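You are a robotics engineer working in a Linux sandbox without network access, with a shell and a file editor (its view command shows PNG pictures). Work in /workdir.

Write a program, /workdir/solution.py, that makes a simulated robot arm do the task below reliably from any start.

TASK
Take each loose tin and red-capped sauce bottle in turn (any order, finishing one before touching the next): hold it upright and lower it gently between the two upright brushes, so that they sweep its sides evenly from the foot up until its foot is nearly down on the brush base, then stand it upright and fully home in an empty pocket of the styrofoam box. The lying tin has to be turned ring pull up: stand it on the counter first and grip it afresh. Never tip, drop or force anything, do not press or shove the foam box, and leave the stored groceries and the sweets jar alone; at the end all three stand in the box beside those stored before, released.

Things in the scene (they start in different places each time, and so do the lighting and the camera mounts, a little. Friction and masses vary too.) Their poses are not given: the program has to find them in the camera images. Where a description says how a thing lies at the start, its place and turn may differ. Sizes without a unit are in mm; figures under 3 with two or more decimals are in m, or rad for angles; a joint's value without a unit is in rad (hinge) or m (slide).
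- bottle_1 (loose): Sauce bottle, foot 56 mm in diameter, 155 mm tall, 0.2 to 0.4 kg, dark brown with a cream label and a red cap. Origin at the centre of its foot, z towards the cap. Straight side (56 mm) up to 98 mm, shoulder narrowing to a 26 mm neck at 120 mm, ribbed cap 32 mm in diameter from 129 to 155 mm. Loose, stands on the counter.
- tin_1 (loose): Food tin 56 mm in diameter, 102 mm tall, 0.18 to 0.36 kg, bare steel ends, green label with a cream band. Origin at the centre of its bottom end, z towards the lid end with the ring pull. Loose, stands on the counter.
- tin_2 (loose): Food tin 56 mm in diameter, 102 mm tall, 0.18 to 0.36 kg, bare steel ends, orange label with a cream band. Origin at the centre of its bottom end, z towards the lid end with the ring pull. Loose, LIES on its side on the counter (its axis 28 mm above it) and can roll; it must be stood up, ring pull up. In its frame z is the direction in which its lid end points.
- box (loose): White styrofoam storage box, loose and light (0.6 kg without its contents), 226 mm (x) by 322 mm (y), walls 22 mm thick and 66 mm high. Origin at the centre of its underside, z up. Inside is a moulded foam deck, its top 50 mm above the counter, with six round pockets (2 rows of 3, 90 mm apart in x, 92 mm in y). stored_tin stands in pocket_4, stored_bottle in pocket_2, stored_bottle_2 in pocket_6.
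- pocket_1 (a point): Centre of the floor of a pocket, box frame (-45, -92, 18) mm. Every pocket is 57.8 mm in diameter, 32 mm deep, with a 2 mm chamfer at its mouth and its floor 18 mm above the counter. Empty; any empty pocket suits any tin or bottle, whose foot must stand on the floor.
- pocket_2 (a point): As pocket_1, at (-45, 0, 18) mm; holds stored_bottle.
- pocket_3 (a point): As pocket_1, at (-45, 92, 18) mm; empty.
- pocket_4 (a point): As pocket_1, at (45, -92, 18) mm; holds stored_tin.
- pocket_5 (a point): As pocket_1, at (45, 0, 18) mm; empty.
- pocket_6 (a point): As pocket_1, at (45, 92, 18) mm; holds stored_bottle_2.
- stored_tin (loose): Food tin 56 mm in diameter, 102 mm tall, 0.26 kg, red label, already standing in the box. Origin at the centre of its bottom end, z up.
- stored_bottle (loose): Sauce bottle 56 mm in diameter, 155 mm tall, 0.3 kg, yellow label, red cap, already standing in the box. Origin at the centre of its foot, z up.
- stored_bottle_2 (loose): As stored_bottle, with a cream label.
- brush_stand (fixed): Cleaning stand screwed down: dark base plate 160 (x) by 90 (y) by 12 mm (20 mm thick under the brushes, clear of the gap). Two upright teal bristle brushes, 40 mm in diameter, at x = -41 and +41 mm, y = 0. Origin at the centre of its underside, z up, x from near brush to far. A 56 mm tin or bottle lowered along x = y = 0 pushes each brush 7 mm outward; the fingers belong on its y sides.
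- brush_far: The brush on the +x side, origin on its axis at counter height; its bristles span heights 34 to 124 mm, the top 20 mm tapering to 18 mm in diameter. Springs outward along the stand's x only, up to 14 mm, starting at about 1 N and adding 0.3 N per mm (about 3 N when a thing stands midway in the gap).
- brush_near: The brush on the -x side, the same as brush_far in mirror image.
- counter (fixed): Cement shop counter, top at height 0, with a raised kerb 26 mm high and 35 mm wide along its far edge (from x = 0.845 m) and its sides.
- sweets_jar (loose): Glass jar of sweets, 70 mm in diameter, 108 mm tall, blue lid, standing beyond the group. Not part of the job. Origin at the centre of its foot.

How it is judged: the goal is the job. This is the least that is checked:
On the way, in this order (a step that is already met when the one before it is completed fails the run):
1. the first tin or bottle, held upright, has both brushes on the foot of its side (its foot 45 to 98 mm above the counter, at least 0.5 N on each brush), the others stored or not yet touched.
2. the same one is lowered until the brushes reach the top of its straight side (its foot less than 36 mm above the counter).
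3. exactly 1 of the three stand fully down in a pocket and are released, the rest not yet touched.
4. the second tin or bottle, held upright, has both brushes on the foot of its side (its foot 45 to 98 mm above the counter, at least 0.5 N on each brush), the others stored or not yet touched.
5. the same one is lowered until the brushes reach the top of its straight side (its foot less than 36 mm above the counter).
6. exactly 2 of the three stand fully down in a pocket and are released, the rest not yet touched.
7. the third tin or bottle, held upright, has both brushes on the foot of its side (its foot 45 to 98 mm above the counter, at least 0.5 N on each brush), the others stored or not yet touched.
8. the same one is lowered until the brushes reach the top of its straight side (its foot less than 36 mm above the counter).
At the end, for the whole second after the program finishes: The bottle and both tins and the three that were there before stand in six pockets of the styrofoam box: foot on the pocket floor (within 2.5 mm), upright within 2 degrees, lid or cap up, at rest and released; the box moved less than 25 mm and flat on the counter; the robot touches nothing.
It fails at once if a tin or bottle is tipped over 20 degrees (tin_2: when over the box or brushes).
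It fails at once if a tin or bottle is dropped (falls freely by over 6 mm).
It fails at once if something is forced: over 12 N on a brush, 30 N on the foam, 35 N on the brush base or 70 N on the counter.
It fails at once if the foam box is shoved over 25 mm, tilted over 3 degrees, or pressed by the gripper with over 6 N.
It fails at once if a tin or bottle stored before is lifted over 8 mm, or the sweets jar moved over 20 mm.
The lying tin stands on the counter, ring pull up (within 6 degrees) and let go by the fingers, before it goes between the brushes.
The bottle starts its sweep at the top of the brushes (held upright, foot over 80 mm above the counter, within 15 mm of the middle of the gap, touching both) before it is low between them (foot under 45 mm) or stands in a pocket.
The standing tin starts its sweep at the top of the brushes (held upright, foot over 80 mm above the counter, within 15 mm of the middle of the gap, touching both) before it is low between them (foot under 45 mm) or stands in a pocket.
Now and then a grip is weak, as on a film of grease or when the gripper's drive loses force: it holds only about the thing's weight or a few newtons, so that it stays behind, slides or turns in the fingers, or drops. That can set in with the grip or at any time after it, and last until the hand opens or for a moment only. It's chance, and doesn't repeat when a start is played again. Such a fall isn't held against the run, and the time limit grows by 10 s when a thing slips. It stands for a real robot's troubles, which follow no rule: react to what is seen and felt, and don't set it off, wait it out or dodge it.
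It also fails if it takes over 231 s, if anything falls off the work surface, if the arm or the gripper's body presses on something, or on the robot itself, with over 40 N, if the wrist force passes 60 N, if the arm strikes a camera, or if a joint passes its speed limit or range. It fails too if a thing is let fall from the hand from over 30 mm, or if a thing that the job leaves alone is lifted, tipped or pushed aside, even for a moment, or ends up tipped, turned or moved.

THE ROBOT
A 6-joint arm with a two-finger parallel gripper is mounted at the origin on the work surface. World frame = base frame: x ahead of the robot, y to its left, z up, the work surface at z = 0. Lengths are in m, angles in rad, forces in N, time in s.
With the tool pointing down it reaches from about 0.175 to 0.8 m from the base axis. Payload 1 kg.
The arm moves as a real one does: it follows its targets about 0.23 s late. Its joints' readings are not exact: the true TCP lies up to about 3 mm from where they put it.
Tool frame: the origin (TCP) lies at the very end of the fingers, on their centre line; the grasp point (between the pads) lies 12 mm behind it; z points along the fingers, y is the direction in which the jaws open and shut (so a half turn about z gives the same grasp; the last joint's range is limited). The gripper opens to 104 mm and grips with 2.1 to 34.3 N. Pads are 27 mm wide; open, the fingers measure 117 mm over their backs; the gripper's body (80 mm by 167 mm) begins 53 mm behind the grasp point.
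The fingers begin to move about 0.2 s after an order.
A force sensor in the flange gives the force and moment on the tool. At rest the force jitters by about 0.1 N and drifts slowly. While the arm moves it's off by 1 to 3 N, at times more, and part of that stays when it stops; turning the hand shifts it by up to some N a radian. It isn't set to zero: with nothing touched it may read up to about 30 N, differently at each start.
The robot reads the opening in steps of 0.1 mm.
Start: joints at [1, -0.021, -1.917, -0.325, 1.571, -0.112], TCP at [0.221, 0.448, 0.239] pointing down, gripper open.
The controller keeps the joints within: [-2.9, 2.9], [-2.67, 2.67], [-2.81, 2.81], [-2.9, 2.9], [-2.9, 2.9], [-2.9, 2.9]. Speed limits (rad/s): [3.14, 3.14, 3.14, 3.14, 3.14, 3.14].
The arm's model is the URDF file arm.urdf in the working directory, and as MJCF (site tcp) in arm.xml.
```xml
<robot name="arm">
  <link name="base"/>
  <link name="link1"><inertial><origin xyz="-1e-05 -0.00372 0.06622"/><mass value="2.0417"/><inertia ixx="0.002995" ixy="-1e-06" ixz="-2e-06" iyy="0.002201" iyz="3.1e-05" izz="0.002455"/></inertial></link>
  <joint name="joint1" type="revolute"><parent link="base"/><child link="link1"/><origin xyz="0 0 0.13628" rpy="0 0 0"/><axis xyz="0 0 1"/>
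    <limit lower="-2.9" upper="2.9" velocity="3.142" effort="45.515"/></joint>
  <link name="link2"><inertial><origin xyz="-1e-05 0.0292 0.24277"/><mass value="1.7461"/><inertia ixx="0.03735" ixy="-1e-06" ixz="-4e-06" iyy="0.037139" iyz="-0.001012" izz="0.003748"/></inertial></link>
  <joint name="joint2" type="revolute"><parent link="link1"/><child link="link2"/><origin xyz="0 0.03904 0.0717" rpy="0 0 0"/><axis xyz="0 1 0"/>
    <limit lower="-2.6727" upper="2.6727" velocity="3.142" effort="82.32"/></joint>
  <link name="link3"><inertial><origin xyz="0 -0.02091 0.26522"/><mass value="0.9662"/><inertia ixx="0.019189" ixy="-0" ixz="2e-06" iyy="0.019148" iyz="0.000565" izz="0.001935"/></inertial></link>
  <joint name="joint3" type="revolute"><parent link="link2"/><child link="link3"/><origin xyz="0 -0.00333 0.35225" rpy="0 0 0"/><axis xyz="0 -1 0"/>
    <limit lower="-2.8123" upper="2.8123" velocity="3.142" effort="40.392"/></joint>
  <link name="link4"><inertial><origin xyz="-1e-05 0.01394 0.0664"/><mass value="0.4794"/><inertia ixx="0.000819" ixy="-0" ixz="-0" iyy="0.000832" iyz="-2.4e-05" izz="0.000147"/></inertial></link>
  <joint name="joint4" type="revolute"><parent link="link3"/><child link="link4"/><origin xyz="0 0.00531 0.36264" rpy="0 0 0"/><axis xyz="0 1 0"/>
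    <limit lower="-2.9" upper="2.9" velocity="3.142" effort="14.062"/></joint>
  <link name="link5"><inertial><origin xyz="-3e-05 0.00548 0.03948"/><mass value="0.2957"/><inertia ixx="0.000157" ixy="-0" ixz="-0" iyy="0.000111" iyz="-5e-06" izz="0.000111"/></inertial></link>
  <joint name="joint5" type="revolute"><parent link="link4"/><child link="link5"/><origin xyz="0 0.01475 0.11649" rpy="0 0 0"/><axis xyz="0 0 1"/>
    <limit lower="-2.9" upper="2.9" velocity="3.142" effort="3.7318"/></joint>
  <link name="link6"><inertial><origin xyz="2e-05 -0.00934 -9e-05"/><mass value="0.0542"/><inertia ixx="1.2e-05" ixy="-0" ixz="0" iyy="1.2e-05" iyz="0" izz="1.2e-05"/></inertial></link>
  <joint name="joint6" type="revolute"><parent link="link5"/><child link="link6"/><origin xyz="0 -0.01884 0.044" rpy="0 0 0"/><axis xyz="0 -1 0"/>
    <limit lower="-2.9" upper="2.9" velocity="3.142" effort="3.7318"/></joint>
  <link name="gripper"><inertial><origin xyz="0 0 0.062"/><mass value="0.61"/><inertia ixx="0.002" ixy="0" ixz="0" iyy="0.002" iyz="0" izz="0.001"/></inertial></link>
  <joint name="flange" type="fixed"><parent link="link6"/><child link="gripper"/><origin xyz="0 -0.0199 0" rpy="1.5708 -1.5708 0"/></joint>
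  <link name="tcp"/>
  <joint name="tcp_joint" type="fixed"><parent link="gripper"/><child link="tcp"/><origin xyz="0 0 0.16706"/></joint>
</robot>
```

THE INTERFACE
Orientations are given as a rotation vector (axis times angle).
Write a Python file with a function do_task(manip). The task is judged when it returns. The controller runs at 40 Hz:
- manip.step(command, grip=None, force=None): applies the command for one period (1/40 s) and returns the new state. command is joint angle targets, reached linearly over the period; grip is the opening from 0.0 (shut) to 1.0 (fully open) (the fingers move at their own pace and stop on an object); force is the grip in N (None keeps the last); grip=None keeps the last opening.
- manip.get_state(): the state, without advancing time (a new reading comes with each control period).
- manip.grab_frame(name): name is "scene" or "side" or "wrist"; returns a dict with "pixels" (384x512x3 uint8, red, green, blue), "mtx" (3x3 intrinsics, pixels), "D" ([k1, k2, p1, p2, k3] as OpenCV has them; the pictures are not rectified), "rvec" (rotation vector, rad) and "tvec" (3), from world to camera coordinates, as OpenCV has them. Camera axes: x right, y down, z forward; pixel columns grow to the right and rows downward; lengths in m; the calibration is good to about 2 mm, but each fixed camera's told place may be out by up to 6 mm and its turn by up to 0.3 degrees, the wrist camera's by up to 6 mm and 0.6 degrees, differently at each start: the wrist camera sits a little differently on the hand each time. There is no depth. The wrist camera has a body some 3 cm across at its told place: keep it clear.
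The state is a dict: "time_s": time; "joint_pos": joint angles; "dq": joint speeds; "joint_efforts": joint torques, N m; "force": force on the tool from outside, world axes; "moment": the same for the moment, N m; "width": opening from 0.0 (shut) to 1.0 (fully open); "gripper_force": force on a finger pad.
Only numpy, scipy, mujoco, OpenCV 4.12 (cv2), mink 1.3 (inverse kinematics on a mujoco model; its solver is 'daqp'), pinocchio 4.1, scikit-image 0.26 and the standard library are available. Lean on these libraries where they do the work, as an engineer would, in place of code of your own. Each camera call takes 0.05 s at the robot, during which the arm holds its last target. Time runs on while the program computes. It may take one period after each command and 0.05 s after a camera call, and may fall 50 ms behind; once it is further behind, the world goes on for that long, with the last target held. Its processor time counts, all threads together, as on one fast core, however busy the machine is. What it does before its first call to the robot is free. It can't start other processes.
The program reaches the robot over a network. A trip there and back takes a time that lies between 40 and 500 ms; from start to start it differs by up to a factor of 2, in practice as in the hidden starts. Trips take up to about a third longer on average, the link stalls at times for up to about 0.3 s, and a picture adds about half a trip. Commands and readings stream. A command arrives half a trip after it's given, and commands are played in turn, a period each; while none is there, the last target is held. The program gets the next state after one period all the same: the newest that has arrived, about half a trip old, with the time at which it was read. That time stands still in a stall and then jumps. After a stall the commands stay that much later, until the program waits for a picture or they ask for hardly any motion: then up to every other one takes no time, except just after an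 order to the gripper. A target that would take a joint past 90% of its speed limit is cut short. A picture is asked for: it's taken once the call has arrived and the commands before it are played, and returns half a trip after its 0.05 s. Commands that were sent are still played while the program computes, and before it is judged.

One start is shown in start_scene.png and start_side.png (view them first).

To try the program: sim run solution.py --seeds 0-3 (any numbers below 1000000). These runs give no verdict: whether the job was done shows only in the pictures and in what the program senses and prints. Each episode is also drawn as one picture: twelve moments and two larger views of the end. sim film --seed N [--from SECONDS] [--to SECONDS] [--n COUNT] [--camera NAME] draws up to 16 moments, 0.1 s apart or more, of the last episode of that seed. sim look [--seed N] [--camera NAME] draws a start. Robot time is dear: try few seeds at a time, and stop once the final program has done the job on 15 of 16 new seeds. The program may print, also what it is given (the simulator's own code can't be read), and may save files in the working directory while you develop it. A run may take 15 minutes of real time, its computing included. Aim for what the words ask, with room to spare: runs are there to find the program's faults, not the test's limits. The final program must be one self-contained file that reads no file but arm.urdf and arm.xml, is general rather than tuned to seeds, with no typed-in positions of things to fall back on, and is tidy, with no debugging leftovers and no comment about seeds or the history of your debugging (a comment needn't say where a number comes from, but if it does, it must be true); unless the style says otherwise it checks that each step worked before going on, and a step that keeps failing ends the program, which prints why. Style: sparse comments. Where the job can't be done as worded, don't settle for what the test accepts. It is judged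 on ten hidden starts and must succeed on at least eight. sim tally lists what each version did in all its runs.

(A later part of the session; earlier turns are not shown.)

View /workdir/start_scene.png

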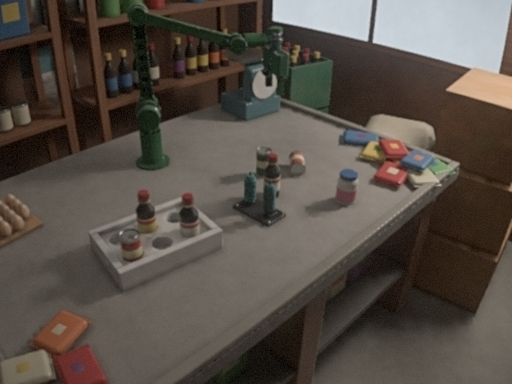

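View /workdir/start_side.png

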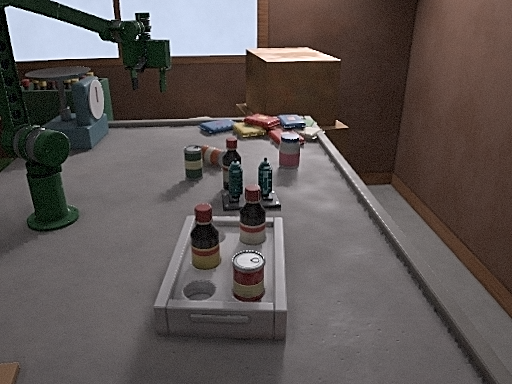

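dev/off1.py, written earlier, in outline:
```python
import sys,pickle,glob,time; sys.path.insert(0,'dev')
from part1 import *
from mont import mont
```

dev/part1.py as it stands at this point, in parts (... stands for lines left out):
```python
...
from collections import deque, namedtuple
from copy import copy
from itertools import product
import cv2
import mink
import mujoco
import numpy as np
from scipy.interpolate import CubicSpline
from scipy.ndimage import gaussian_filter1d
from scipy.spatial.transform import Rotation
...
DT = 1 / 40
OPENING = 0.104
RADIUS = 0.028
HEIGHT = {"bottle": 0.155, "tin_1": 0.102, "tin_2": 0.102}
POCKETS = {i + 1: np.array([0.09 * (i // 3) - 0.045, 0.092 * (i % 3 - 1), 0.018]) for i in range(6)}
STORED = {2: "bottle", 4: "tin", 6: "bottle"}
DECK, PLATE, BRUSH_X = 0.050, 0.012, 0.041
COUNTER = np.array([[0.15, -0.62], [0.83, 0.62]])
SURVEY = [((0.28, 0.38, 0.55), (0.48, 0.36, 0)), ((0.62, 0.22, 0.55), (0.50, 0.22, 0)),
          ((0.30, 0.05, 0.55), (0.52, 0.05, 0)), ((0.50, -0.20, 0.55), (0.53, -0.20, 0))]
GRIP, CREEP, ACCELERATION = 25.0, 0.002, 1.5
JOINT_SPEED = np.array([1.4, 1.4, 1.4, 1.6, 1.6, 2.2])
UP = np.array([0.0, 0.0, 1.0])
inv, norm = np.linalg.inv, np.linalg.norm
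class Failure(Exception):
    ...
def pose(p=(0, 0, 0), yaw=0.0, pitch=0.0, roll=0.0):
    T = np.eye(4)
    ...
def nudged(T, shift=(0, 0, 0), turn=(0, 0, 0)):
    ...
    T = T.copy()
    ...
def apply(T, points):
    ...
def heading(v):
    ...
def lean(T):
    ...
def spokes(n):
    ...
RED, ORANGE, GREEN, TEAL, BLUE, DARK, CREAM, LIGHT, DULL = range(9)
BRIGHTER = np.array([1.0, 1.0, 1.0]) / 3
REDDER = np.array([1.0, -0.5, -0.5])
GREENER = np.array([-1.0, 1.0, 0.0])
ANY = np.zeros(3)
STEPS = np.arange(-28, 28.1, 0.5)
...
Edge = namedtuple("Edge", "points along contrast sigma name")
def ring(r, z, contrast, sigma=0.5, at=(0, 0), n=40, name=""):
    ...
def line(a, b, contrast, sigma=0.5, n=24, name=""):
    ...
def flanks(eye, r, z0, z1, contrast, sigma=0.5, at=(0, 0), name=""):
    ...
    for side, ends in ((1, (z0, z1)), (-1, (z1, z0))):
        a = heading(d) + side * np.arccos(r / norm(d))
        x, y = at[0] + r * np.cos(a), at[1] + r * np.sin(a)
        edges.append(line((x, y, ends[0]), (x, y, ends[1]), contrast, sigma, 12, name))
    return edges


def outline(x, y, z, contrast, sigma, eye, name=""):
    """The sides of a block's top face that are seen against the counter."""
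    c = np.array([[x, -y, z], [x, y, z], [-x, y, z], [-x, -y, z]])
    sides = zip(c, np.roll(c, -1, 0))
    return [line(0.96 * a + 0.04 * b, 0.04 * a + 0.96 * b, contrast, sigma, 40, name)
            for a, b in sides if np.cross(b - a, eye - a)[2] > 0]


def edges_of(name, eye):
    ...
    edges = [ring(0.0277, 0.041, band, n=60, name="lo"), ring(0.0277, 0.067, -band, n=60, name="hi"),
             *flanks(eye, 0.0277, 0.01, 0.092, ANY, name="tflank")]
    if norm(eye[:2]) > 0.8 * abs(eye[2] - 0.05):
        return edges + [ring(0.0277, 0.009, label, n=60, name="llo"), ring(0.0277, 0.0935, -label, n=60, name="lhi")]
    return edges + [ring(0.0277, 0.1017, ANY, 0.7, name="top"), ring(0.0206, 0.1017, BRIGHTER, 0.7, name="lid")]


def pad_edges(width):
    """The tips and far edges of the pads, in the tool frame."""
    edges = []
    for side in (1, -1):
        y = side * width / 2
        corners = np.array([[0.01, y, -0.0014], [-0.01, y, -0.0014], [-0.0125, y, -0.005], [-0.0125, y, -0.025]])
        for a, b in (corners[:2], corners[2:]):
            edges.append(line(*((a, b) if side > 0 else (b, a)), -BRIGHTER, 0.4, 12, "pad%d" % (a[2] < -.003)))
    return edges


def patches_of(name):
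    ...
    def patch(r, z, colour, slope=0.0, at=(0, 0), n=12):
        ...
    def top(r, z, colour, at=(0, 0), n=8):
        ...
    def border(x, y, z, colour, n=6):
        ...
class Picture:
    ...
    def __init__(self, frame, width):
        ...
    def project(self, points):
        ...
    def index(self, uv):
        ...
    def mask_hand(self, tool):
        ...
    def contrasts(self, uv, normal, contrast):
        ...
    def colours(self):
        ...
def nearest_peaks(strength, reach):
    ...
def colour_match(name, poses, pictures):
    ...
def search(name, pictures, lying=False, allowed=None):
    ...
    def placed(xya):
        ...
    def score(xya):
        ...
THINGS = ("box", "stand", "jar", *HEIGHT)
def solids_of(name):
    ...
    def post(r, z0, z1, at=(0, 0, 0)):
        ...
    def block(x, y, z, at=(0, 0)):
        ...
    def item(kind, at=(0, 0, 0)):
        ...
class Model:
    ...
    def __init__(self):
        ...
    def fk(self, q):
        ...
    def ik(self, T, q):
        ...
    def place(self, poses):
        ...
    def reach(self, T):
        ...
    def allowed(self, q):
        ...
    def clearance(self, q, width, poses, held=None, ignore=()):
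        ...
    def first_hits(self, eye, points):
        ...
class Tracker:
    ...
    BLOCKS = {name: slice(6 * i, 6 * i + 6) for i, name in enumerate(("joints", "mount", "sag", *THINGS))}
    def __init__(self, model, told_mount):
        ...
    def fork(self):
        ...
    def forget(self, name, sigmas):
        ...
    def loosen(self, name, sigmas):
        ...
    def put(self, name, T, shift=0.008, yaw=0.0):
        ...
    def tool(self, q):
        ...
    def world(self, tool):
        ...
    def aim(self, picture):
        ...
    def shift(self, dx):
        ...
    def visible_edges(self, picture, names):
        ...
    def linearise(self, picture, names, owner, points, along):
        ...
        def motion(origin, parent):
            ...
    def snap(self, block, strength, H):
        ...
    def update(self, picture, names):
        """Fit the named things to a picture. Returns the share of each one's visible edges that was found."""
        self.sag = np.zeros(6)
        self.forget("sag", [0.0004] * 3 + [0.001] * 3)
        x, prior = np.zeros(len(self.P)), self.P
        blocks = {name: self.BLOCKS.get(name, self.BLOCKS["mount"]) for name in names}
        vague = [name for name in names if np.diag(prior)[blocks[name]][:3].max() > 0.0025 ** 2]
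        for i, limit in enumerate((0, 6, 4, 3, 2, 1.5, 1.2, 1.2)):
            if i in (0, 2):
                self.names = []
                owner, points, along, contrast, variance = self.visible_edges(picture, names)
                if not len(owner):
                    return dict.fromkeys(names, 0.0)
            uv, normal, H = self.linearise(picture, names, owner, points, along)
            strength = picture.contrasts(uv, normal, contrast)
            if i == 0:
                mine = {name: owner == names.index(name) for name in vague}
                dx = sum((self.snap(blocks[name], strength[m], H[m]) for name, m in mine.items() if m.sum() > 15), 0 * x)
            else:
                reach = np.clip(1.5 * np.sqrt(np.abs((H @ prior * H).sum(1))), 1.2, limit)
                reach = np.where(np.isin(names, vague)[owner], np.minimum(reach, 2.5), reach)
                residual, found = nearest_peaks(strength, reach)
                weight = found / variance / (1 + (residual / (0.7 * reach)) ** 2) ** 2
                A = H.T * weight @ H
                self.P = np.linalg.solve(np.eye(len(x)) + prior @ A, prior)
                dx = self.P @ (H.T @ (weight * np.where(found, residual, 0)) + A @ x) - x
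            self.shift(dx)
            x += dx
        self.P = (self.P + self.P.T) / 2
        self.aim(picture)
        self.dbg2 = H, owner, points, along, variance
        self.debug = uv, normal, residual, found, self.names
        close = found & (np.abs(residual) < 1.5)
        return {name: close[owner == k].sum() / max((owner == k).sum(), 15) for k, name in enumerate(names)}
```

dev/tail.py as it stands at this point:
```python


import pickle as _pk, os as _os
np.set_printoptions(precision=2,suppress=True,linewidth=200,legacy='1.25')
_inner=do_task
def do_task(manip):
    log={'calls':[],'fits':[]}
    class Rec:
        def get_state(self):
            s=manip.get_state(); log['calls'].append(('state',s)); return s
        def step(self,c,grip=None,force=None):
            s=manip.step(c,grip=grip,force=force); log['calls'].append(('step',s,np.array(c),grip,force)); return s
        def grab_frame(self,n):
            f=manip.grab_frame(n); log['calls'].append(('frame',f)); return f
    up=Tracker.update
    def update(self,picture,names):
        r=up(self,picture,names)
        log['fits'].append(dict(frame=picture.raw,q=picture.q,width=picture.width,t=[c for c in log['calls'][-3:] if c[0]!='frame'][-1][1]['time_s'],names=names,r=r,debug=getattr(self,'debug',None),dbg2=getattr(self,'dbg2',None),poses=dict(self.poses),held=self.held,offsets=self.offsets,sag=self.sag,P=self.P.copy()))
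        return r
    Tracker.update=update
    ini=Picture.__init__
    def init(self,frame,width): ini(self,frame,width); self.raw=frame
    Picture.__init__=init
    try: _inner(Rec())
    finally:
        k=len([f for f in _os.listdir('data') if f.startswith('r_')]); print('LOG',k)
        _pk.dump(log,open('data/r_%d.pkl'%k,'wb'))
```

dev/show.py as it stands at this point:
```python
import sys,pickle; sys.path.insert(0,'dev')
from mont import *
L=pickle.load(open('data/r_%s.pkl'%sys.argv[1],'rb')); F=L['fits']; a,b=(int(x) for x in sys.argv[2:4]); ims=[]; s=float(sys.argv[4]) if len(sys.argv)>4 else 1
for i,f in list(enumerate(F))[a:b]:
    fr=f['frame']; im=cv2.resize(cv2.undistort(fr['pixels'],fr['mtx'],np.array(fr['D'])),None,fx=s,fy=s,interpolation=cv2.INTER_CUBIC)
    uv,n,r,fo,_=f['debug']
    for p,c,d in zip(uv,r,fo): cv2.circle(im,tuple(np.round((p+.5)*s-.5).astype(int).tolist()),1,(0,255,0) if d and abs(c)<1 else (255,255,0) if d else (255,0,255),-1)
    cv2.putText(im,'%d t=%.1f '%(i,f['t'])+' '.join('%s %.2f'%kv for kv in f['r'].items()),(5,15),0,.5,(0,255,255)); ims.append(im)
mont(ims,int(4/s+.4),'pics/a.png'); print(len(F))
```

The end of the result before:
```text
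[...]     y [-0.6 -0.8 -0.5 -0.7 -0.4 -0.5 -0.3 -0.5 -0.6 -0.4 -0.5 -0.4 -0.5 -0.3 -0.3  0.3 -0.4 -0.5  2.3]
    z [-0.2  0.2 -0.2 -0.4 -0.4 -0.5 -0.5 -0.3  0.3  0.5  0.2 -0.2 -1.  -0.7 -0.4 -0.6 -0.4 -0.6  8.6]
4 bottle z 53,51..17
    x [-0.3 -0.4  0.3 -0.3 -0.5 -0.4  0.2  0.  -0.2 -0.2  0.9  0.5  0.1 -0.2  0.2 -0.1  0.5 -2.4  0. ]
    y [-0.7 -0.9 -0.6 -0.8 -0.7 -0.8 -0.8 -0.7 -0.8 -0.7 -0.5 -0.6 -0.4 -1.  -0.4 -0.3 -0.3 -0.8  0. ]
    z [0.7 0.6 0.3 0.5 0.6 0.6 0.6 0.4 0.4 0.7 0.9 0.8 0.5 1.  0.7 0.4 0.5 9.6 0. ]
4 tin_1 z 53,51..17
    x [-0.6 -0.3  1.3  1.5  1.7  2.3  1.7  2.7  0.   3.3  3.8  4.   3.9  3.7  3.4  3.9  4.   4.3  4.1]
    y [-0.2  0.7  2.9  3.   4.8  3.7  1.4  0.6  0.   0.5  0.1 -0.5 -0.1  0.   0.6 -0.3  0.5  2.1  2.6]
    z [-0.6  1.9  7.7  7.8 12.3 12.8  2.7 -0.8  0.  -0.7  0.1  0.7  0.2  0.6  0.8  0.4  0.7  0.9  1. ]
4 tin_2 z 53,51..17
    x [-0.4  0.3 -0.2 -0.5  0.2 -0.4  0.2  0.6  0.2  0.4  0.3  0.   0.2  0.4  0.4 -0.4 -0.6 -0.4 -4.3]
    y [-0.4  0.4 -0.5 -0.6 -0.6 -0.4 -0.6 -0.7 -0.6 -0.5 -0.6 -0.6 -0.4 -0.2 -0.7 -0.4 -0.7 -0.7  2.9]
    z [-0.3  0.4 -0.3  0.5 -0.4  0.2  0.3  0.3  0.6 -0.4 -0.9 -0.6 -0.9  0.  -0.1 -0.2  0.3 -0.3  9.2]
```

```bash
cd /workdir; python - <<'E'
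s=open('dev/part1.py').read()
a=s.index("def outline("); b=s.index("def pad_edges")
s=s[:a]+'''def arc(edge, eye, side):
    """The part of a ring that faces the eye (side 1) or is turned from it (side -1)."""
    sight = (eye - edge.points) / norm(eye - edge.points, axis=1)[:, None]
    keep = side * (np.cross(edge.along, UP) * sight).sum(1) > 0.03
    return edge._replace(points=edge.points[keep], along=edge.along[keep])


def rim_edges(eye):
    """Where the rounded tops of the box's walls are seen against the counter."""
    edges, r = [], 0.003
    for out, half, length in zip(spokes(4), (0.113, 0.161) * 2, (0.15, 0.1) * 2):
        centre = (half - r) * out + (0.066 - r) * UP
        angle = np.arctan2((centre - eye) @ out, (eye - centre)[2])
        if angle > 0:
            p, along = centre + r * (np.cos(angle) * out + np.sin(angle) * UP), length * np.cross(UP, out)
            edges.append(line(p - along, p + along, BRIGHTER, 0.4, 50, "rim" + "xy"[int(abs(out[1]) > 0.5)]))
    return edges


def edges_of(name, eye):
    if name == "box":
        edges = rim_edges(eye)
        for number, p in POCKETS.items():
            if STORED.get(number) == "bottle":
                edges.append(arc(ring(0.0156, p[2] + 0.1547, REDDER, 1.2, p[:2], 24, "scap"), eye, -1))
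            elif number in STORED:
                edges.append(ring(0.0206, p[2] + 0.1017, BRIGHTER, 1.0, p[:2], name="slid"))
            else:
                edges.append(arc(ring(0.0291, DECK, -BRIGHTER, 0.5, p[:2], 60, name="mouthN"), eye, 1))
                edges.append(arc(ring(0.0291, DECK, -BRIGHTER, 1.0, p[:2], name="mouthF"), eye, -1))
        return edges
    if name == "stand":
        screws = [ring(0.005, 0.0147, BRIGHTER, 0.7, (x, y), 12, "screw") for x in (-0.07, 0.07) for y in (-0.035, 0.035)]
        return screws + [ring(0.0047, 0.129, -GREENER, 1.0, (x, 0), 12, "knob") for x in (-BRUSH_X, BRUSH_X)]

    def hoop(z, contrast, sigma=0.5, r=0.0277, name=""):
        return arc(ring(r, z, contrast, sigma, n=60, name=name), eye, 1)

    if name == "bottle":
        return [arc(ring(0.0156, 0.1547, REDDER, 0.7, name="cap"), eye, -1), hoop(0.027, BRIGHTER, name="blo"),
                hoop(0.080, -BRIGHTER, name="bhi"), hoop(0.062, REDDER, name="bred"), hoop(0.129, REDDER, 0.7, 0.016, name="collar"),
                *flanks(eye, 0.0277, 0.005, 0.095, ANY, name="bflank"), *flanks(eye, 0.0158, 0.133, 0.152, REDDER, name="cflank")]
    label = -BRIGHTER if name == "tin_1" else REDDER
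    edges = [hoop(0.041, -label, name="lo"), hoop(0.067, label, name="hi"), hoop(0.0935, -label, 0.7, name="lhi" + name[-1]),
             *flanks(eye, 0.0277, 0.01, 0.092, ANY, name="tflank")]
    if norm(eye[:2]) > 0.8 * abs(eye[2] - 0.05):
        return edges + [hoop(0.009, label, name="llo")]
    return edges + [arc(ring(0.0277, 0.1017, ANY, 0.7, name="top"), eye, -1), ring(0.0206, 0.1017, BRIGHTER, 0.7, name="lid")]


'''+s[b:]
open('dev/part1.py','w').write(s)
E
cat > dev/ba2.py <<'E'
import sys,pickle; sys.path.insert(0,'dev')
from part1 import *
import scipy.sparse as sp
np.set_printoptions(precision=2,suppress=True,linewidth=200)
cols={}; rows=[]; prior={}; meta=[]; m=Model()
def col(k,s): prior[k]=s; return cols.setdefault(k,len(cols))
def diff(T,T0): return np.r_[(T-T0)[:3,3],Rotation.from_matrix(T[:3,:3]@T0[:3,:3].T).as_rotvec()]
views=[]
for si in sys.argv[1:]:
    si=int(si); L=pickle.load(open('data/r_%d.pkl'%si,'rb')); F=L['fits']
    tm=inv(m.fk(L['calls'][0][1]['joint_pos']))@Picture(F[0]['frame'],.1).told
    ref={}; ep=0; last=None
    for vi,f in enumerate(F):
        if vi+1<len(F) and F[vi+1]['frame'] is f['frame'] and (not f['held'] or F[vi+1]['names']!=f['names']):
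            if f['held'] in f['names']: F[vi+1]['names']=list({*f['names'],*F[vi+1]['names']})
            continue
        if min(f['r'].values())<.5: continue
        if f['held']!=last: ep+=1; last=f['held']
        tr=Tracker(m,tm); tr.poses=dict(f['poses']); tr.offsets=f['offsets']; tr.held=f['held']; tr.P[:]=0
        names=list(f['names'])
        if f['held']:
            ref.setdefault(('h',ep),f['poses'][f['held']]); tr.poses[f['held']]=ref['h',ep]; tr.forget(f['held'],[.001,.0002,.001,.001,.005,.001])
            if names==[f['held']] and (tr.tool(f['q'])@tr.poses[f['held']])[2,3]>.019 and lean(tr.tool(f['q'])@tr.poses[f['held']])<.1: continue
        elif 'pads' not in names: names.append('pads')
        if len(names)==3 and not f['held']: names=['box','pads']
        p=Picture(f['frame'],f['width']); p.q=f['q']; tr.update(p,names)
        uv,nr,r,fo,nm=tr.debug; H,ow,pts,along,var=tr.dbg2
        x=np.zeros(len(tr.P)); x[:6]=tr.offsets; x[6:12]=diff(tr.poses['mount'],tm); x[12:18]=tr.sag; keys={}
        for j in range(1,12): keys[j]=((si,j),.004 if j<9 else .007)
        for j in range(12,18): keys[j]=((si,vi,j),.001 if j<15 else .002)
        for n in names:
            if n=='pads': continue
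            k=('h',ep) if n==f['held'] else (n,0 if n=='stand' else ep); ref.setdefault(k,tr.poses[n]); b=tr.BLOCKS[n]; x[b]=diff(tr.poses[n],ref[k])
            for j,sg in enumerate([.001,.0001,.0005,.001,.002,.001] if n==f['held'] else [.01,.01,0,0,0,.05]):
                if sg: keys[b.start+j]=((si,k,j),sg)
        r0=r+H@x; views.append((si,vi,f['held'],names,ep,m.fk(f['q'])[:3,3]))
        for i in np.flatnonzero(fo&(abs(r)<2.5)):
            w=1/np.sqrt(var[i]); d={col(*keys[j]):H[i,j]*w for j in np.flatnonzero(H[i]) if j in keys}
            n=names[ow[i]]; g=-H[i,6:9] if n=='pads' else H[i,tr.BLOCKS[n]][:3]@tr.poses[n][:3,:3]
            k=nm[i]; out=np.cross(along[i],UP)
            if k=='pad0': d[col((k,'z'),.002)]=g[2]*w
            elif k=='pad1': d[col((k,'x'),.002)]=g[0]*w
            elif 'flank' in k: d[col((k,'r'),.002)]=g[:2]@pts[i,:2]/norm(pts[i,:2])*w
            else: d[col((k,'r'),.001)]=g@out*w; d[col((k,'z'),.002)]=g[2]*w
            rows.append((d,r0[i]*w)); meta.append((k,w,n==f['held']))
N=len(rows)
for k,s in prior.items(): rows.append(({cols[k]:1/s},0))
A=sp.lil_matrix((len(rows),len(cols)))
for i,(d,_) in enumerate(rows): A[i,list(d)]=list(d.values())
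A=A.tocsr(); b=np.array([r[1] for r in rows]); W=np.ones(len(b)); w=np.array([q[1] for q in meta]); nm=np.array([q[0] for q in meta])
for it in range(4):
    AW=sp.diags(W)@A; C=inv((A.T@AW).toarray()); x=C@(AW.T@b); e=(b-A@x)[:N]/w; W[:N]=1/(1+(e/.8)**2)
for k in sorted(k for k in cols if isinstance(k[0],str)): print(k,round(x[cols[k]]*1e3,2),'+-',round(np.sqrt(C[cols[k],cols[k]])*1e3,2),'n',(nm==k[0]).sum(),'rms %.2f'%e[nm==k[0]].std())
for si in sys.argv[1:]: print(np.array([x[cols[int(si),j]] for j in range(1,12)])*1e3)
for si,vi,h,names,ep,p in views:
    if h and 'box' in names: print(si,vi,h,p*1e3,'sag',np.array([x[cols[si,vi,j]] for j in range(12,18)])*1e3,'held',np.array([x[cols[si,('h',ep),j]] for j in range(5)])*1e3)
E
python dev/ba2.py 1 2 3 4
```

```text
('bflank', 'r') -0.09 +- 0.08 n 117 rms 0.88
('bhi', 'r') -0.02 +- 0.13 n 358 rms 0.62
('bhi', 'z') -3.34 +- 0.82 n 358 rms 0.62
('blo', 'r') 0.68 +- 0.14 n 370 rms 0.36
('blo', 'z') 1.33 +- 1.03 n 370 rms 0.36
('bred', 'r') 1.61 +- 0.12 n 390 rms 0.35
('bred', 'z') 4.72 +- 0.84 n 390 rms 0.35
('cap', 'r') -0.35 +- 0.17 n 234 rms 0.57
('cap', 'z') -0.57 +- 0.57 n 234 rms 0.57
('cflank', 'r') 0.1 +- 0.08 n 71 rms 0.87
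('collar', 'r') 0.35 +- 0.13 n 288 rms 1.08
('collar', 'z') 0.4 +- 0.69 n 288 rms 1.08
('hi', 'r') -0.04 +- 0.06 n 920 rms 0.53
('hi', 'z') 0.07 +- 0.38 n 920 rms 0.53
('knob', 'r') 0.1 +- 0.07 n 228 rms 0.28
('knob', 'z') 1.3 +- 0.94 n 228 rms 0.28
('lhi1', 'r') -0.58 +- 0.12 n 387 rms 0.71
('lhi1', 'z') -0.2 +- 0.51 n 387 rms 0.71
('lhi2', 'r') -0.54 +- 0.08 n 410 rms 0.50
('lhi2', 'z') 0.45 +- 0.4 n 410 rms 0.50
('lid', 'r') 0.14 +- 0.05 n 864 rms 1.05
('lid', 'z') -1.13 +- 0.36 n 864 rms 1.05
('llo', 'r') -0.27 +- 0.13 n 253 rms 0.50
('llo', 'z') 0.82 +- 0.4 n 253 rms 0.50
('lo', 'r') 0.01 +- 0.07 n 882 rms 0.41
('lo', 'z') -0.27 +- 0.38 n 882 rms 0.41
('mouthF', 'r') 0.23 +- 0.11 n 1007 rms 0.67
('mouthF', 'z') 0.18 +- 0.57 n 1007 rms 0.67
('mouthN', 'r') -0.11 +- 0.04 n 1468 rms 0.42
('mouthN', 'z') -0.89 +- 0.48 n 1468 rms 0.42
('pad0', 'z') 0.77 +- 0.38 n 983 rms 0.33
('pad1', 'x') -0.07 +- 0.24 n 1023 rms 0.27
('rimx', 'r') -0.44 +- 0.1 n 1588 rms 0.29
('rimx', 'z') 0.3 +- 0.51 n 1588 rms 0.29
('rimy', 'r') -0.02 +- 0.12 n 1341 rms 0.35
('rimy', 'z') -0.58 +- 0.52 n 1341 rms 0.35
('scap', 'r') -0.04 +- 0.1 n 539 rms 0.40
('scap', 'z') -0.67 +- 0.55 n 539 rms 0.40
('screw', 'r') -0.04 +- 0.05 n 462 rms 0.24
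('screw', 'z') -0.38 +- 0.69 n 462 rms 0.24
('slid', 'r') 0.21 +- 0.05 n 1014 rms 0.84
('slid', 'z') -1.69 +- 0.48 n 1014 rms 0.84
('tflank', 'r') -0.08 +- 0.05 n 431 rms 0.76
('top', 'r') -0.4 +- 0.14 n 208 rms 0.84
('top', 'z') 0.27 +- 0.44 n 208 rms 0.84
[-4.79  2.55  3.21 -4.49 -0.75 -2.83 -0.35 -5.56 -1.69  1.92  5.31]
[-1.82  4.72  3.7  -4.85  0.89  0.93  3.42 -0.17 -2.74  1.92  2.12]
[-2.73  3.3   2.34 -3.44 -0.16  3.31 -1.12 -1.73  3.97 -1.02 -5.29]
[-4.27  2.29  2.64 -4.43  0.28 -1.91 -1.36  1.58 -5.1   2.47 -0.41]
1 11 bottle [457.79 -56.19 230.29] sag [-0.05 -0.12 -0.33 -0.74  0.7   0.25] held [-0.78  0.1   0.85  0.63 -1.5 ]
1 13 bottle [457.64 -56.21 184.64] sag [ 0.05  0.13 -0.3  -1.05  0.45 -0.25] held [-0.78  0.1   0.85  0.63 -1.5 ]
1 22 tin_1 [ 425.49 -237.18  169.1 ] sag [ 0.01  1.11 -0.07 -0.21  0.37 -1.96] held [-0.09 -0.03  0.58 -0.25 -2.04]
1 24 tin_1 [ 424.69 -236.45  123.57] sag [-0.01 -1.11  1.82  0.49 -1.63  1.95] held [-0.09 -0.03  0.58 -0.25 -2.04]
2 11 bottle [543.3  -48.51 229.68] sag [ 0.09  0.02  0.58 -0.81 -0.54 -0.28] held [-0.41 -0.08 -0.41 -0.64 -0.36]
2 13 bottle [542.47 -49.51 184.48] sag [-0.09 -0.01  0.43 -0.65 -0.61  0.28] held [-0.41 -0.08 -0.41 -0.64 -0.36]
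2 22 tin_1 [ 558.11 -232.89  168.01] sag [ 0.03 -0.12 -0.49  1.1   0.21  0.3 ] held [ 0.22  0.05 -0.51  0.44  0.84]
2 24 tin_1 [ 557.06 -232.93  123.35] sag [-0.03  0.13 -0.26  0.24 -0.29 -0.31] held [ 0.22  0.05 -0.51  0.44  0.84]
2 39 tin_2 [ 639.25 -134.34  168.86] sag [ 0.03 -0.04 -0.13 -1.14  0.56 -0.31] held [ 0.21 -0.05  0.03  0.27  0.83]
2 41 tin_2 [ 638.8  -134.09  123.39] sag [-0.03  0.05 -0.34 -1.18  0.27  0.31] held [ 0.21 -0.05  0.03  0.27  0.83]
3 11 bottle [507.75 -94.1  229.97] sag [-0.02 -0.09 -0.04 -0.28  0.12 -0.1 ] held [-0.57  0.01 -0.12 -0.34 -1.64]
3 13 bottle [506.39 -94.96 185.02] sag [ 0.02  0.1   0.09 -0.47  0.05  0.1 ] held [-0.57  0.01 -0.12 -0.34 -1.64]
3 22 tin_1 [ 480.73 -277.03  168.92] sag [ 0.   -0.02 -0.44 -0.08  0.43 -0.26] held [ 0.05 -0.03 -0.18  0.25 -3.88]
3 24 tin_1 [ 479.62 -276.94  123.48] sag [-0.    0.03 -0.39  0.22  0.16  0.26] held [ 0.05 -0.03 -0.18  0.25 -3.88]
3 39 tin_2 [ 581.98 -199.27  169.04] sag [-0.05 -0.04 -0.23 -0.53 -0.7   0.26] held [ 0.11  0.05 -0.23  0.35  4.53]
3 41 tin_2 [ 581.95 -199.31  123.46] sag [ 0.05  0.05 -0.41  0.   -0.28 -0.27] held [ 0.11  0.05 -0.23  0.35  4.53]
4 11 bottle [ 480.34 -146.25  229.86] sag [-0.02 -0.05  0.06 -0.4   0.24 -0.14] held [-0.4   0.02 -0.38 -0.17 -0.57]
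4 13 bottle [ 479.61 -147.03  184.56] sag [ 0.02  0.06 -0.23 -0.44  0.94  0.15] held [-0.4   0.02 -0.38 -0.17 -0.57]
4 22 tin_1 [ 441.33 -327.15  168.91] sag [-0.05 -0.12  0.29 -0.48 -0.41  0.87] held [ 0.15 -0.01 -0.25 -0.17 -1.17]
4 24 tin_1 [ 440.3  -326.2   123.31] sag [ 0.06  0.13 -0.01 -0.08  0.36 -0.87] held [ 0.15 -0.01 -0.25 -0.17 -1.17]
4 39 tin_2 [ 548.12 -255.36  168.43] sag [ 0.08  0.08 -0.46 -0.39 -0.13 -0.26] held [ 0.2   0.01 -0.4   0.85 -1.28]
4 41 tin_2 [ 548.   -255.73  123.04] sag [-0.07 -0.07 -0.66 -1.01  0.28  0.24] held [ 0.2   0.01 -0.4   0.85 -1.28]
```

```bash
cd /workdir; python - <<'E'
s=open('dev/part1.py').read()
def rep(a,b):
    global s
    assert a in s,a; s=s.replace(a,b)
rep("(0.113, 0.161) * 2, (0.15","(0.1127, 0.1608) * 2, (0.15")
rep("ring(0.0156, p[2] + 0.1547, REDDER, 1.2","ring(0.0155, p[2] + 0.1542, REDDER, 1.0")
rep("ring(0.0206, p[2] + 0.1017, BRIGHTER, 1.0","ring(0.0208, p[2] + 0.1003, BRIGHTER, 1.5")
rep("ring(0.0291, DECK, -BRIGHTER, 0.5","ring(0.029, 0.049, -BRIGHTER, 0.4")
rep("ring(0.0291, DECK, -BRIGHTER, 1.0","ring(0.0293, DECK, -BRIGHTER, 1.0")
rep("ring(0.0047, 0.129,","ring(0.0048, 0.130,")
rep('ring(0.0156, 0.1547, REDDER, 0.7, name="cap"), eye, -1), hoop(0.027, BRIGHTER, name="blo")','ring(0.0155, 0.1542, REDDER, 0.6, name="cap"), eye, -1), hoop(0.027, BRIGHTER, 0.5, 0.028, name="blo")')
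rep('hoop(0.080, -BRIGHTER, name="bhi"), hoop(0.062, REDDER, name="bred"), hoop(0.129, REDDER, 0.7, 0.016, name="collar"),','hoop(0.078, -BRIGHTER, 0.6, name="bhi"), hoop(0.129, REDDER, 1.2, 0.0163, name="collar"),')
rep('hoop(0.0935, -label, 0.7, name','hoop(0.0937, -label, 0.7, 0.0272, name')
rep('hoop(0.009, label,','hoop(0.0097, label, 0.5, 0.0274,')
rep('ring(0.0277, 0.1017, ANY, 0.7, name="top"), eye, -1), ring(0.0206, 0.1017, BRIGHTER, 0.7','ring(0.0274, 0.102, ANY, 0.9, name="top"), eye, -1), ring(0.0208, 0.1004, BRIGHTER, 1.1')
rep("y, -0.0014], [-0.01, y, -0.0014]","y, -0.0008], [-0.01, y, -0.0008]")
rep("0.092, ANY, name","0.092, ANY, 0.8, name"); rep("0.095, ANY, name","0.095, ANY, 0.9, name"); rep("0.152, REDDER, name","0.152, REDDER, 0.9, name")
rep('[0.0004] * 3 + [0.001] * 3','[0.0005] * 3 + [0.001] * 3')
open('dev/part1.py','w').write(s)
E
cat > dev/replay.py <<'E'
import sys,pickle; sys.path.insert(0,'dev')
from off1 import *
np.set_printoptions(precision=2,suppress=True,linewidth=200,legacy='1.25')
m=Model(); ims=[]
for si in sys.argv[1:]:
    L=pickle.load(open('data/r_%s.pkl'%si,'rb')); F=L['fits']
    tm=inv(m.fk(L['calls'][0][1]['joint_pos']))@Picture(F[0]['frame'],.1).told; tr=Tracker(m,tm); last=None
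    for f in F:
        names=[n for n in f['names'] if n in('box','stand','pads')]
        p=Picture(f['frame'],f['width']); p.q=f['q']; tr.held=f['held']
        for n,T in f['poses'].items():
            if n in ('box','stand') and n not in tr.poses and n in names: tr.put(n,T,.006,.05)
            elif n in HEIGHT and not (n==f['held'] and n in f['names']): tr.poses[n]=T
        if not names: continue
        if f['held'] and 'box' in names:
            if last!=f['held']: tr.loosen('box',[.001,.001,0,0,0,.003])
            r=tr.update(p,names); tool=tr.tool(p.q); T=tool@tr.poses[f['held']]; pk={'bottle':3,'tin_1':1,'tin_2':5}[f['held']]
            old=nudged(m.fk(f['q']+f['offsets']),f['sag'][:3],f['sag'][3:])@f['poses'][f['held']]
            e=(apply(tr.poses['box'],POCKETS[pk])-T[:3,3])@tool[:3,:3]; e0=(apply(f['poses']['box'],POCKETS[pk])-old[:3,3])@tool[:3,:3]
            print(si,f['held'],'%.2f'%r['box'],'new-old',(e-e0)*1e3,tr.sag*1e3)
            if last==f['held']: ims.append(overlay(tr,p,1))
            last=f['held']
        else: tr.update(p,names)
    print(tr.offsets*1e3)
mont(ims,4,'pics/a.png')
E
python dev/ba2.py 1 2 3 4 | head -46; python dev/replay.py 1 2 3 4
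```

View /workdir/pics/a.png

```text
('bflank', 'r') -0.22 +- 0.1 n 108 rms 0.76
('bhi', 'r') -0.16 +- 0.15 n 358 rms 0.62
('bhi', 'z') -1.18 +- 0.91 n 358 rms 0.62
('blo', 'r') 0.33 +- 0.14 n 384 rms 0.39
('blo', 'z') 2.11 +- 1.04 n 384 rms 0.39
('cap', 'r') -0.2 +- 0.15 n 238 rms 0.50
('cap', 'z') 0.24 +- 0.58 n 238 rms 0.50
('cflank', 'r') 0.11 +- 0.13 n 82 rms 1.24
('collar', 'r') -0.01 +- 0.2 n 281 rms 0.93
('collar', 'z') 0.9 +- 0.87 n 281 rms 0.93
('hi', 'r') -0.05 +- 0.07 n 917 rms 0.49
('hi', 'z') 0.33 +- 0.4 n 917 rms 0.49
('knob', 'r') 0.01 +- 0.07 n 228 rms 0.27
('knob', 'z') 0.77 +- 0.94 n 228 rms 0.27
('lhi1', 'r') -0.04 +- 0.11 n 402 rms 0.59
('lhi1', 'z') 0.22 +- 0.5 n 402 rms 0.59
('lhi2', 'r') -0.07 +- 0.08 n 464 rms 0.50
('lhi2', 'z') 0.56 +- 0.42 n 464 rms 0.50
('lid', 'r') -0.0 +- 0.05 n 1011 rms 0.80
('lid', 'z') 0.09 +- 0.39 n 1011 rms 0.80
('llo', 'r') -0.07 +- 0.13 n 264 rms 0.48
('llo', 'z') 0.3 +- 0.41 n 264 rms 0.48
('lo', 'r') -0.01 +- 0.07 n 889 rms 0.42
('lo', 'z') -0.05 +- 0.4 n 889 rms 0.42
('mouthF', 'r') 0.06 +- 0.11 n 1006 rms 0.66
('mouthF', 'z') 0.24 +- 0.57 n 1006 rms 0.66
('mouthN', 'r') -0.02 +- 0.03 n 1454 rms 0.40
('mouthN', 'z') 0.28 +- 0.49 n 1454 rms 0.40
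('pad0', 'z') 0.08 +- 0.4 n 969 rms 0.24
('pad1', 'x') -0.11 +- 0.25 n 1023 rms 0.27
('rimx', 'r') -0.13 +- 0.1 n 1585 rms 0.30
('rimx', 'z') 0.39 +- 0.51 n 1585 rms 0.30
('rimy', 'r') 0.24 +- 0.11 n 1304 rms 0.38
('rimy', 'z') -0.62 +- 0.53 n 1304 rms 0.38
('scap', 'r') 0.07 +- 0.08 n 542 rms 0.39
('scap', 'z') -0.04 +- 0.54 n 542 rms 0.39
('screw', 'r') -0.04 +- 0.05 n 462 rms 0.23
('screw', 'z') -0.3 +- 0.7 n 462 rms 0.23
('slid', 'r') 0.05 +- 0.07 n 1060 rms 0.65
('slid', 'z') -0.35 +- 0.51 n 1060 rms 0.65
('tflank', 'r') 0.0 +- 0.06 n 422 rms 0.78
('top', 'r') -0.18 +- 0.17 n 211 rms 0.87
('top', 'z') 0.32 +- 0.5 n 211 rms 0.87
[-4.04  3.    3.38 -5.3  -0.73 -2.97 -0.33 -5.69 -1.77  2.55  5.6 ]
[-2.04  4.6   3.88 -5.37  0.57  0.87  3.47 -0.27 -2.64  2.04  2.36]
[-3.05  3.16  2.29 -3.93 -0.29  3.27 -1.01 -1.79  4.43 -1.08 -4.84]
1 bottle 0.99 new-old [-0.23  0.4   0.6 ] [-0.02 -0.06 -0.19 -0.11  0.2  -0.04]
1 bottle 0.99 new-old [-0.43  0.3   0.54] [ 0.07  0.02 -0.12 -0.04  0.07 -0.15]
1 tin_1 0.95 new-old [1.23 0.83 0.06] [ 0.11 -0.01  0.09 -0.29 -0.07 -0.01]
1 tin_1 0.94 new-old [1.11 0.92 0.27] [ 0.03 -0.02  0.01 -0.13  0.09 -0.06]
[-0.   -3.1   2.95  1.85 -5.14  1.94]
2 bottle 0.97 new-old [-0.39  0.15  0.94] [ 0.01  0.02  0.2  -0.26 -0.12 -0.07]
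2 bottle 0.99 new-old [-0.27  0.09  0.65] [-0.06  0.06  0.03 -0.12 -0.08  0.13]
2 tin_1 0.94 new-old [0.   0.08 0.27] [ 0.08  0.04 -0.79  0.38  0.28  0.16]
2 tin_1 0.97 new-old [-0.19 -0.01  0.36] [ 0.13 -0.1  -0.06 -0.03 -0.15  0.28]
2 tin_2 0.97 new-old [0.04 0.02 0.27] [ 0.01 -0.04 -0.05 -0.34  0.12 -0.2 ]
2 tin_2 0.82 new-old [-0.02  0.15  0.18] [ 0.04  0.04 -0.28  0.03  0.18 -0.07]
[-0.   -1.33  4.99  3.33 -4.47  1.79]
3 bottle 1.00 new-old [-0.15  0.3   0.46] [-0.01 -0.   -0.22 -0.02  0.15 -0.04]
3 bottle 0.98 new-old [-0.21  0.26  0.46] [ 0.01  0.08 -0.12  0.01  0.14  0.18]
3 tin_1 0.98 new-old [ 0.11 -0.11  0.27] [ 0.12  0.01 -0.33 -0.05  0.08  0.12]
3 tin_1 0.82 new-old [-0.   -0.04  0.27] [ 0.1   0.01 -0.26  0.01 -0.02  0.28]
3 tin_2 0.99 new-old [-0.15  0.23  0.5 ] [-0.04  0.02 -0.14 -0.08 -0.32 -0.25]
3 tin_2 0.98 new-old [-0.19  0.23  0.42] [ 0.03  0.07 -0.21 -0.07 -0.35 -0.11]
[ 0.   -1.67  3.55  0.72 -3.06  1.3 ]
4 bottle 0.99 new-old [-0.28  0.42  0.6 ] [ 0.   -0.01  0.01 -0.19  0.13  0.  ]
4 bottle 0.99 new-old [-0.3   0.4   0.45] [ 0.02  0.06 -0.14 -0.03  0.23  0.01]
4 tin_1 0.96 new-old [1.16 0.65 0.2 ] [ 0.09 -0.01  0.27 -0.53 -0.12  0.15]
4 tin_1 0.95 new-old [1.08 0.83 0.19] [ 0.02  0.   -0.07 -0.14  0.12 -0.02]
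4 tin_2 0.96 new-old [-0.08  0.74  0.32] [-0.04 -0.01 -0.28 -0.01 -0.16 -0.18]
4 tin_2 0.90 new-old [ 0.04  0.65 -0.06] [-0.08  0.01 -0.51  0.24 -0.01  0.01]
[-0.   -2.15  3.58  1.36 -4.69  1.54]
```

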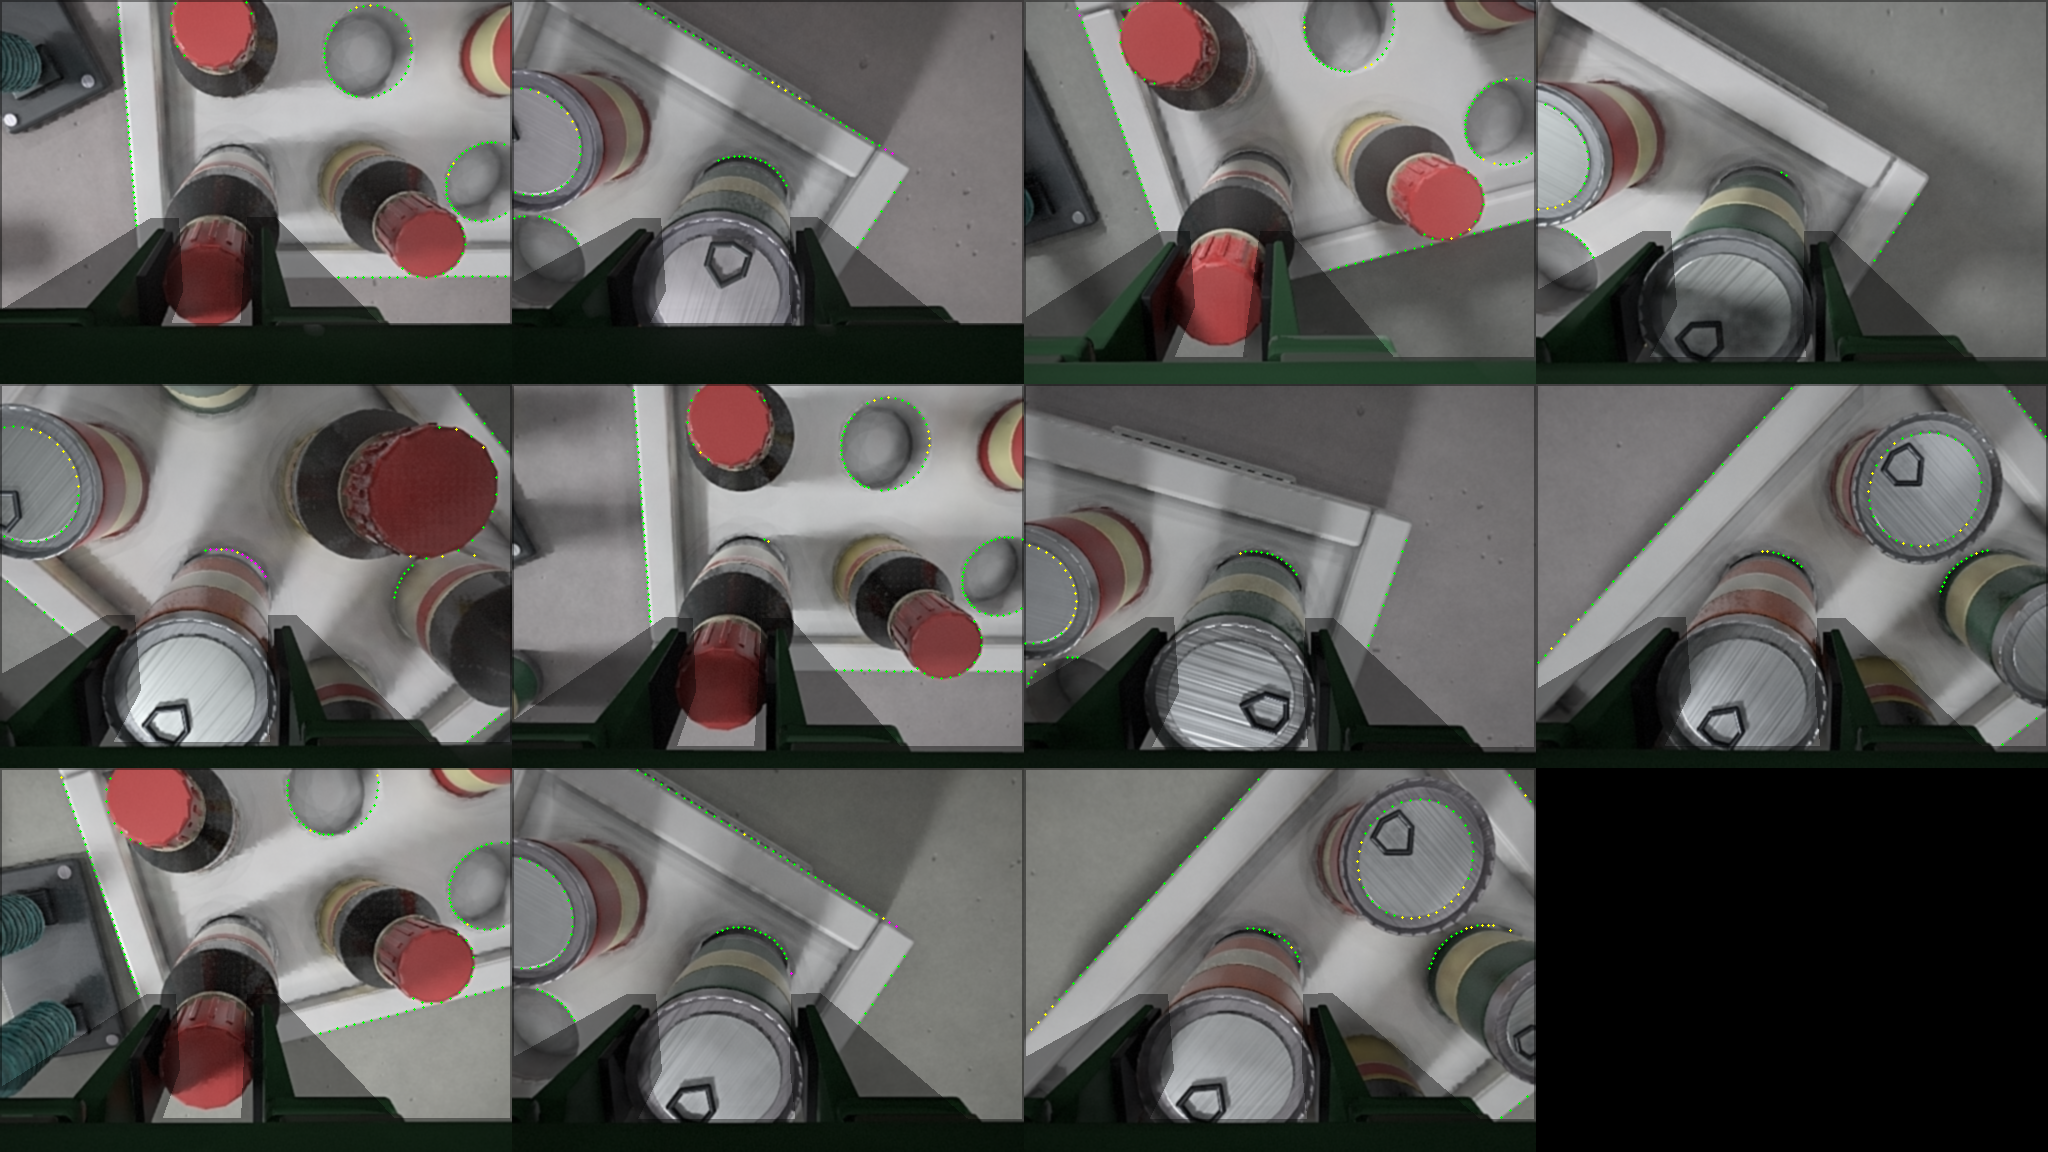

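```bash
cd /workdir; python - <<'E'
import sys,pickle; sys.path.insert(0,'dev')
from part1 import *
np.set_printoptions(precision=2,suppress=True,linewidth=250)
m=Model()
for k in (1,4):
    L=pickle.load(open('data/r_%s.pkl'%k,'rb')); F=L['fits']; S=[c[1] for c in L['calls'] if c[0]=='step']
    f=[f for f in F if f['held']=='tin_1' and 'box' in f['names']][-1]
    S=[s for s in S if f['t']<s['time_s']<f['t']+2.3]; W=np.array([np.r_[s['force'],s['moment']] for s in S]); W-=W[:12].mean(0)
    for i in range(30,len(S)-3,3):
        T=m.fk(S[i]['joint_pos']+f['offsets']); w=W[i-1:i+2].mean(0); Fo=w[:3]@T[:3,:3]; M=w[3:]@T[:3,:3]
        M=M-np.cross((0,0,.167+.07),Fo)
        print(k,'%.1f'%((T@f['poses']['tin_1'])[2,3]*1e3),Fo,M,np.array([-M[1],M[0]])/Fo[2]*1e3 if abs(Fo[2])>2 else '')
E
```

```text
1 54.6 [-0.13 -0.25 -0.09] [-0.06  0.03 -0.  ] 
1 54.0 [-0.28 -0.21  0.03] [-0.04  0.05  0.  ] 
1 53.3 [-0.07 -0.24 -0.15] [-0.05  0.01  0.  ] 
1 52.0 [-0.01 -0.05 -0.04] [-0.   -0.01 -0.  ] 
1 50.9 [-0.16  0.03 -0.1 ] [ 0.01  0.05 -0.  ] 
1 50.0 [-0.27  0.56 -2.61] [ 0.05 -0.02 -0.01] [ -7.98 -18.86]
1 49.8 [-0.95  1.24 -5.76] [ 0.12 -0.04 -0.02] [ -6.93 -20.78]
1 49.8 [-1.3   1.2  -8.27] [ 0.12  0.02 -0.03] [  2.92 -14.33]
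1 49.8 [ -1.36   1.65 -10.19] [ 0.19 -0.01 -0.03] [ -0.54 -18.81]
1 49.8 [ -1.48   1.52 -11.66] [ 0.11 -0.04 -0.02] [-3.62 -9.81]
1 49.7 [ -1.89   1.7  -12.58] [ 0.15  0.02 -0.03] [  1.53 -12.05]
1 49.7 [ -1.82   1.36 -12.41] [ 0.1   0.04 -0.03] [ 3.24 -8.38]
1 49.8 [ -1.16   1.07 -10.85] [ 0.08 -0.   -0.01] [-0.1  -7.79]
1 49.8 [-0.64  0.77 -9.05] [ 0.08 -0.03 -0.01] [-2.81 -9.05]
1 49.8 [-0.58  0.78 -8.51] [ 0.08 -0.05  0.  ] [-5.86 -8.82]
1 49.8 [-0.81  0.87 -7.64] [ 0.05 -0.05 -0.01] [-6.42 -6.66]
1 49.8 [-1.47  1.2  -9.16] [ 0.06  0.   -0.02] [ 0.11 -6.99]
1 49.8 [ -1.82   1.38 -10.17] [ 0.08  0.05 -0.02] [ 4.75 -7.91]
1 49.8 [ -1.82   1.38 -10.17] [ 0.08  0.05 -0.02] [ 4.75 -7.91]
1 49.7 [ -2.55   2.05 -17.8 ] [ 0.02 -0.   -0.01] [-0.26 -1.3 ]
4 54.7 [-0.08  0.26  0.02] [0.06 0.02 0.  ] 
4 54.2 [-0.3   0.19  0.12] [0.05 0.07 0.  ] 
4 53.6 [-0.16 -0.19  0.36] [-0.05  0.04  0.  ] 
4 52.2 [-0.05 -0.16  0.3 ] [-0.04  0.   -0.01] 
4 51.1 [ 0.15 -0.01 -0.06] [-0.01 -0.04  0.  ] 
4 50.1 [-0.29  0.58 -2.08] [ 0.07  0.04 -0.01] [ 21.57 -34.57]
4 49.9 [-0.12  1.23 -3.06] [0.12 0.03 0.01] [  9.69 -38.11]
4 49.5 [ 0.43  2.11 -5.24] [0.16 0.   0.02] [  0.21 -30.07]
4 49.0 [ 0.94  2.53 -6.89] [ 0.17 -0.03  0.02] [ -4.02 -24.05]
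4 48.2 [ 1.22  2.67 -7.59] [ 0.19 -0.05  0.01] [ -6.46 -24.53]
4 47.6 [ 1.38  2.83 -7.51] [ 0.21 -0.07  0.01] [ -9.88 -28.47]
4 47.2 [ 1.28  2.75 -7.37] [ 0.2  -0.05  0.01] [ -6.87 -27.32]
4 46.9 [ 1.26  2.46 -7.49] [ 0.13 -0.05  0.01] [ -6.11 -16.81]
4 46.6 [ 1.29  2.59 -7.4 ] [ 0.14 -0.05  0.01] [ -6.3  -19.28]
4 45.9 [ 1.38  2.66 -7.47] [ 0.16 -0.06  0.01] [ -7.92 -21.52]
4 44.8 [ 1.42  3.28 -8.47] [ 0.23 -0.12  0.01] [-14.42 -27.67]
4 44.3 [  0.96   4.15 -11.89] [ 0.19 -0.2  -0.01] [-16.45 -16.27]
4 41.8 [ 2.15  1.82 -4.94] [-0.05 -0.05 -0.01] [-10.77  10.77]
4 34.2 [3.29 0.2  0.13] [ 0.07  0.08 -0.01] 
4 30.5 [ 3.76 -0.27 -0.31] [-0.04  0.02 -0.  ]
```

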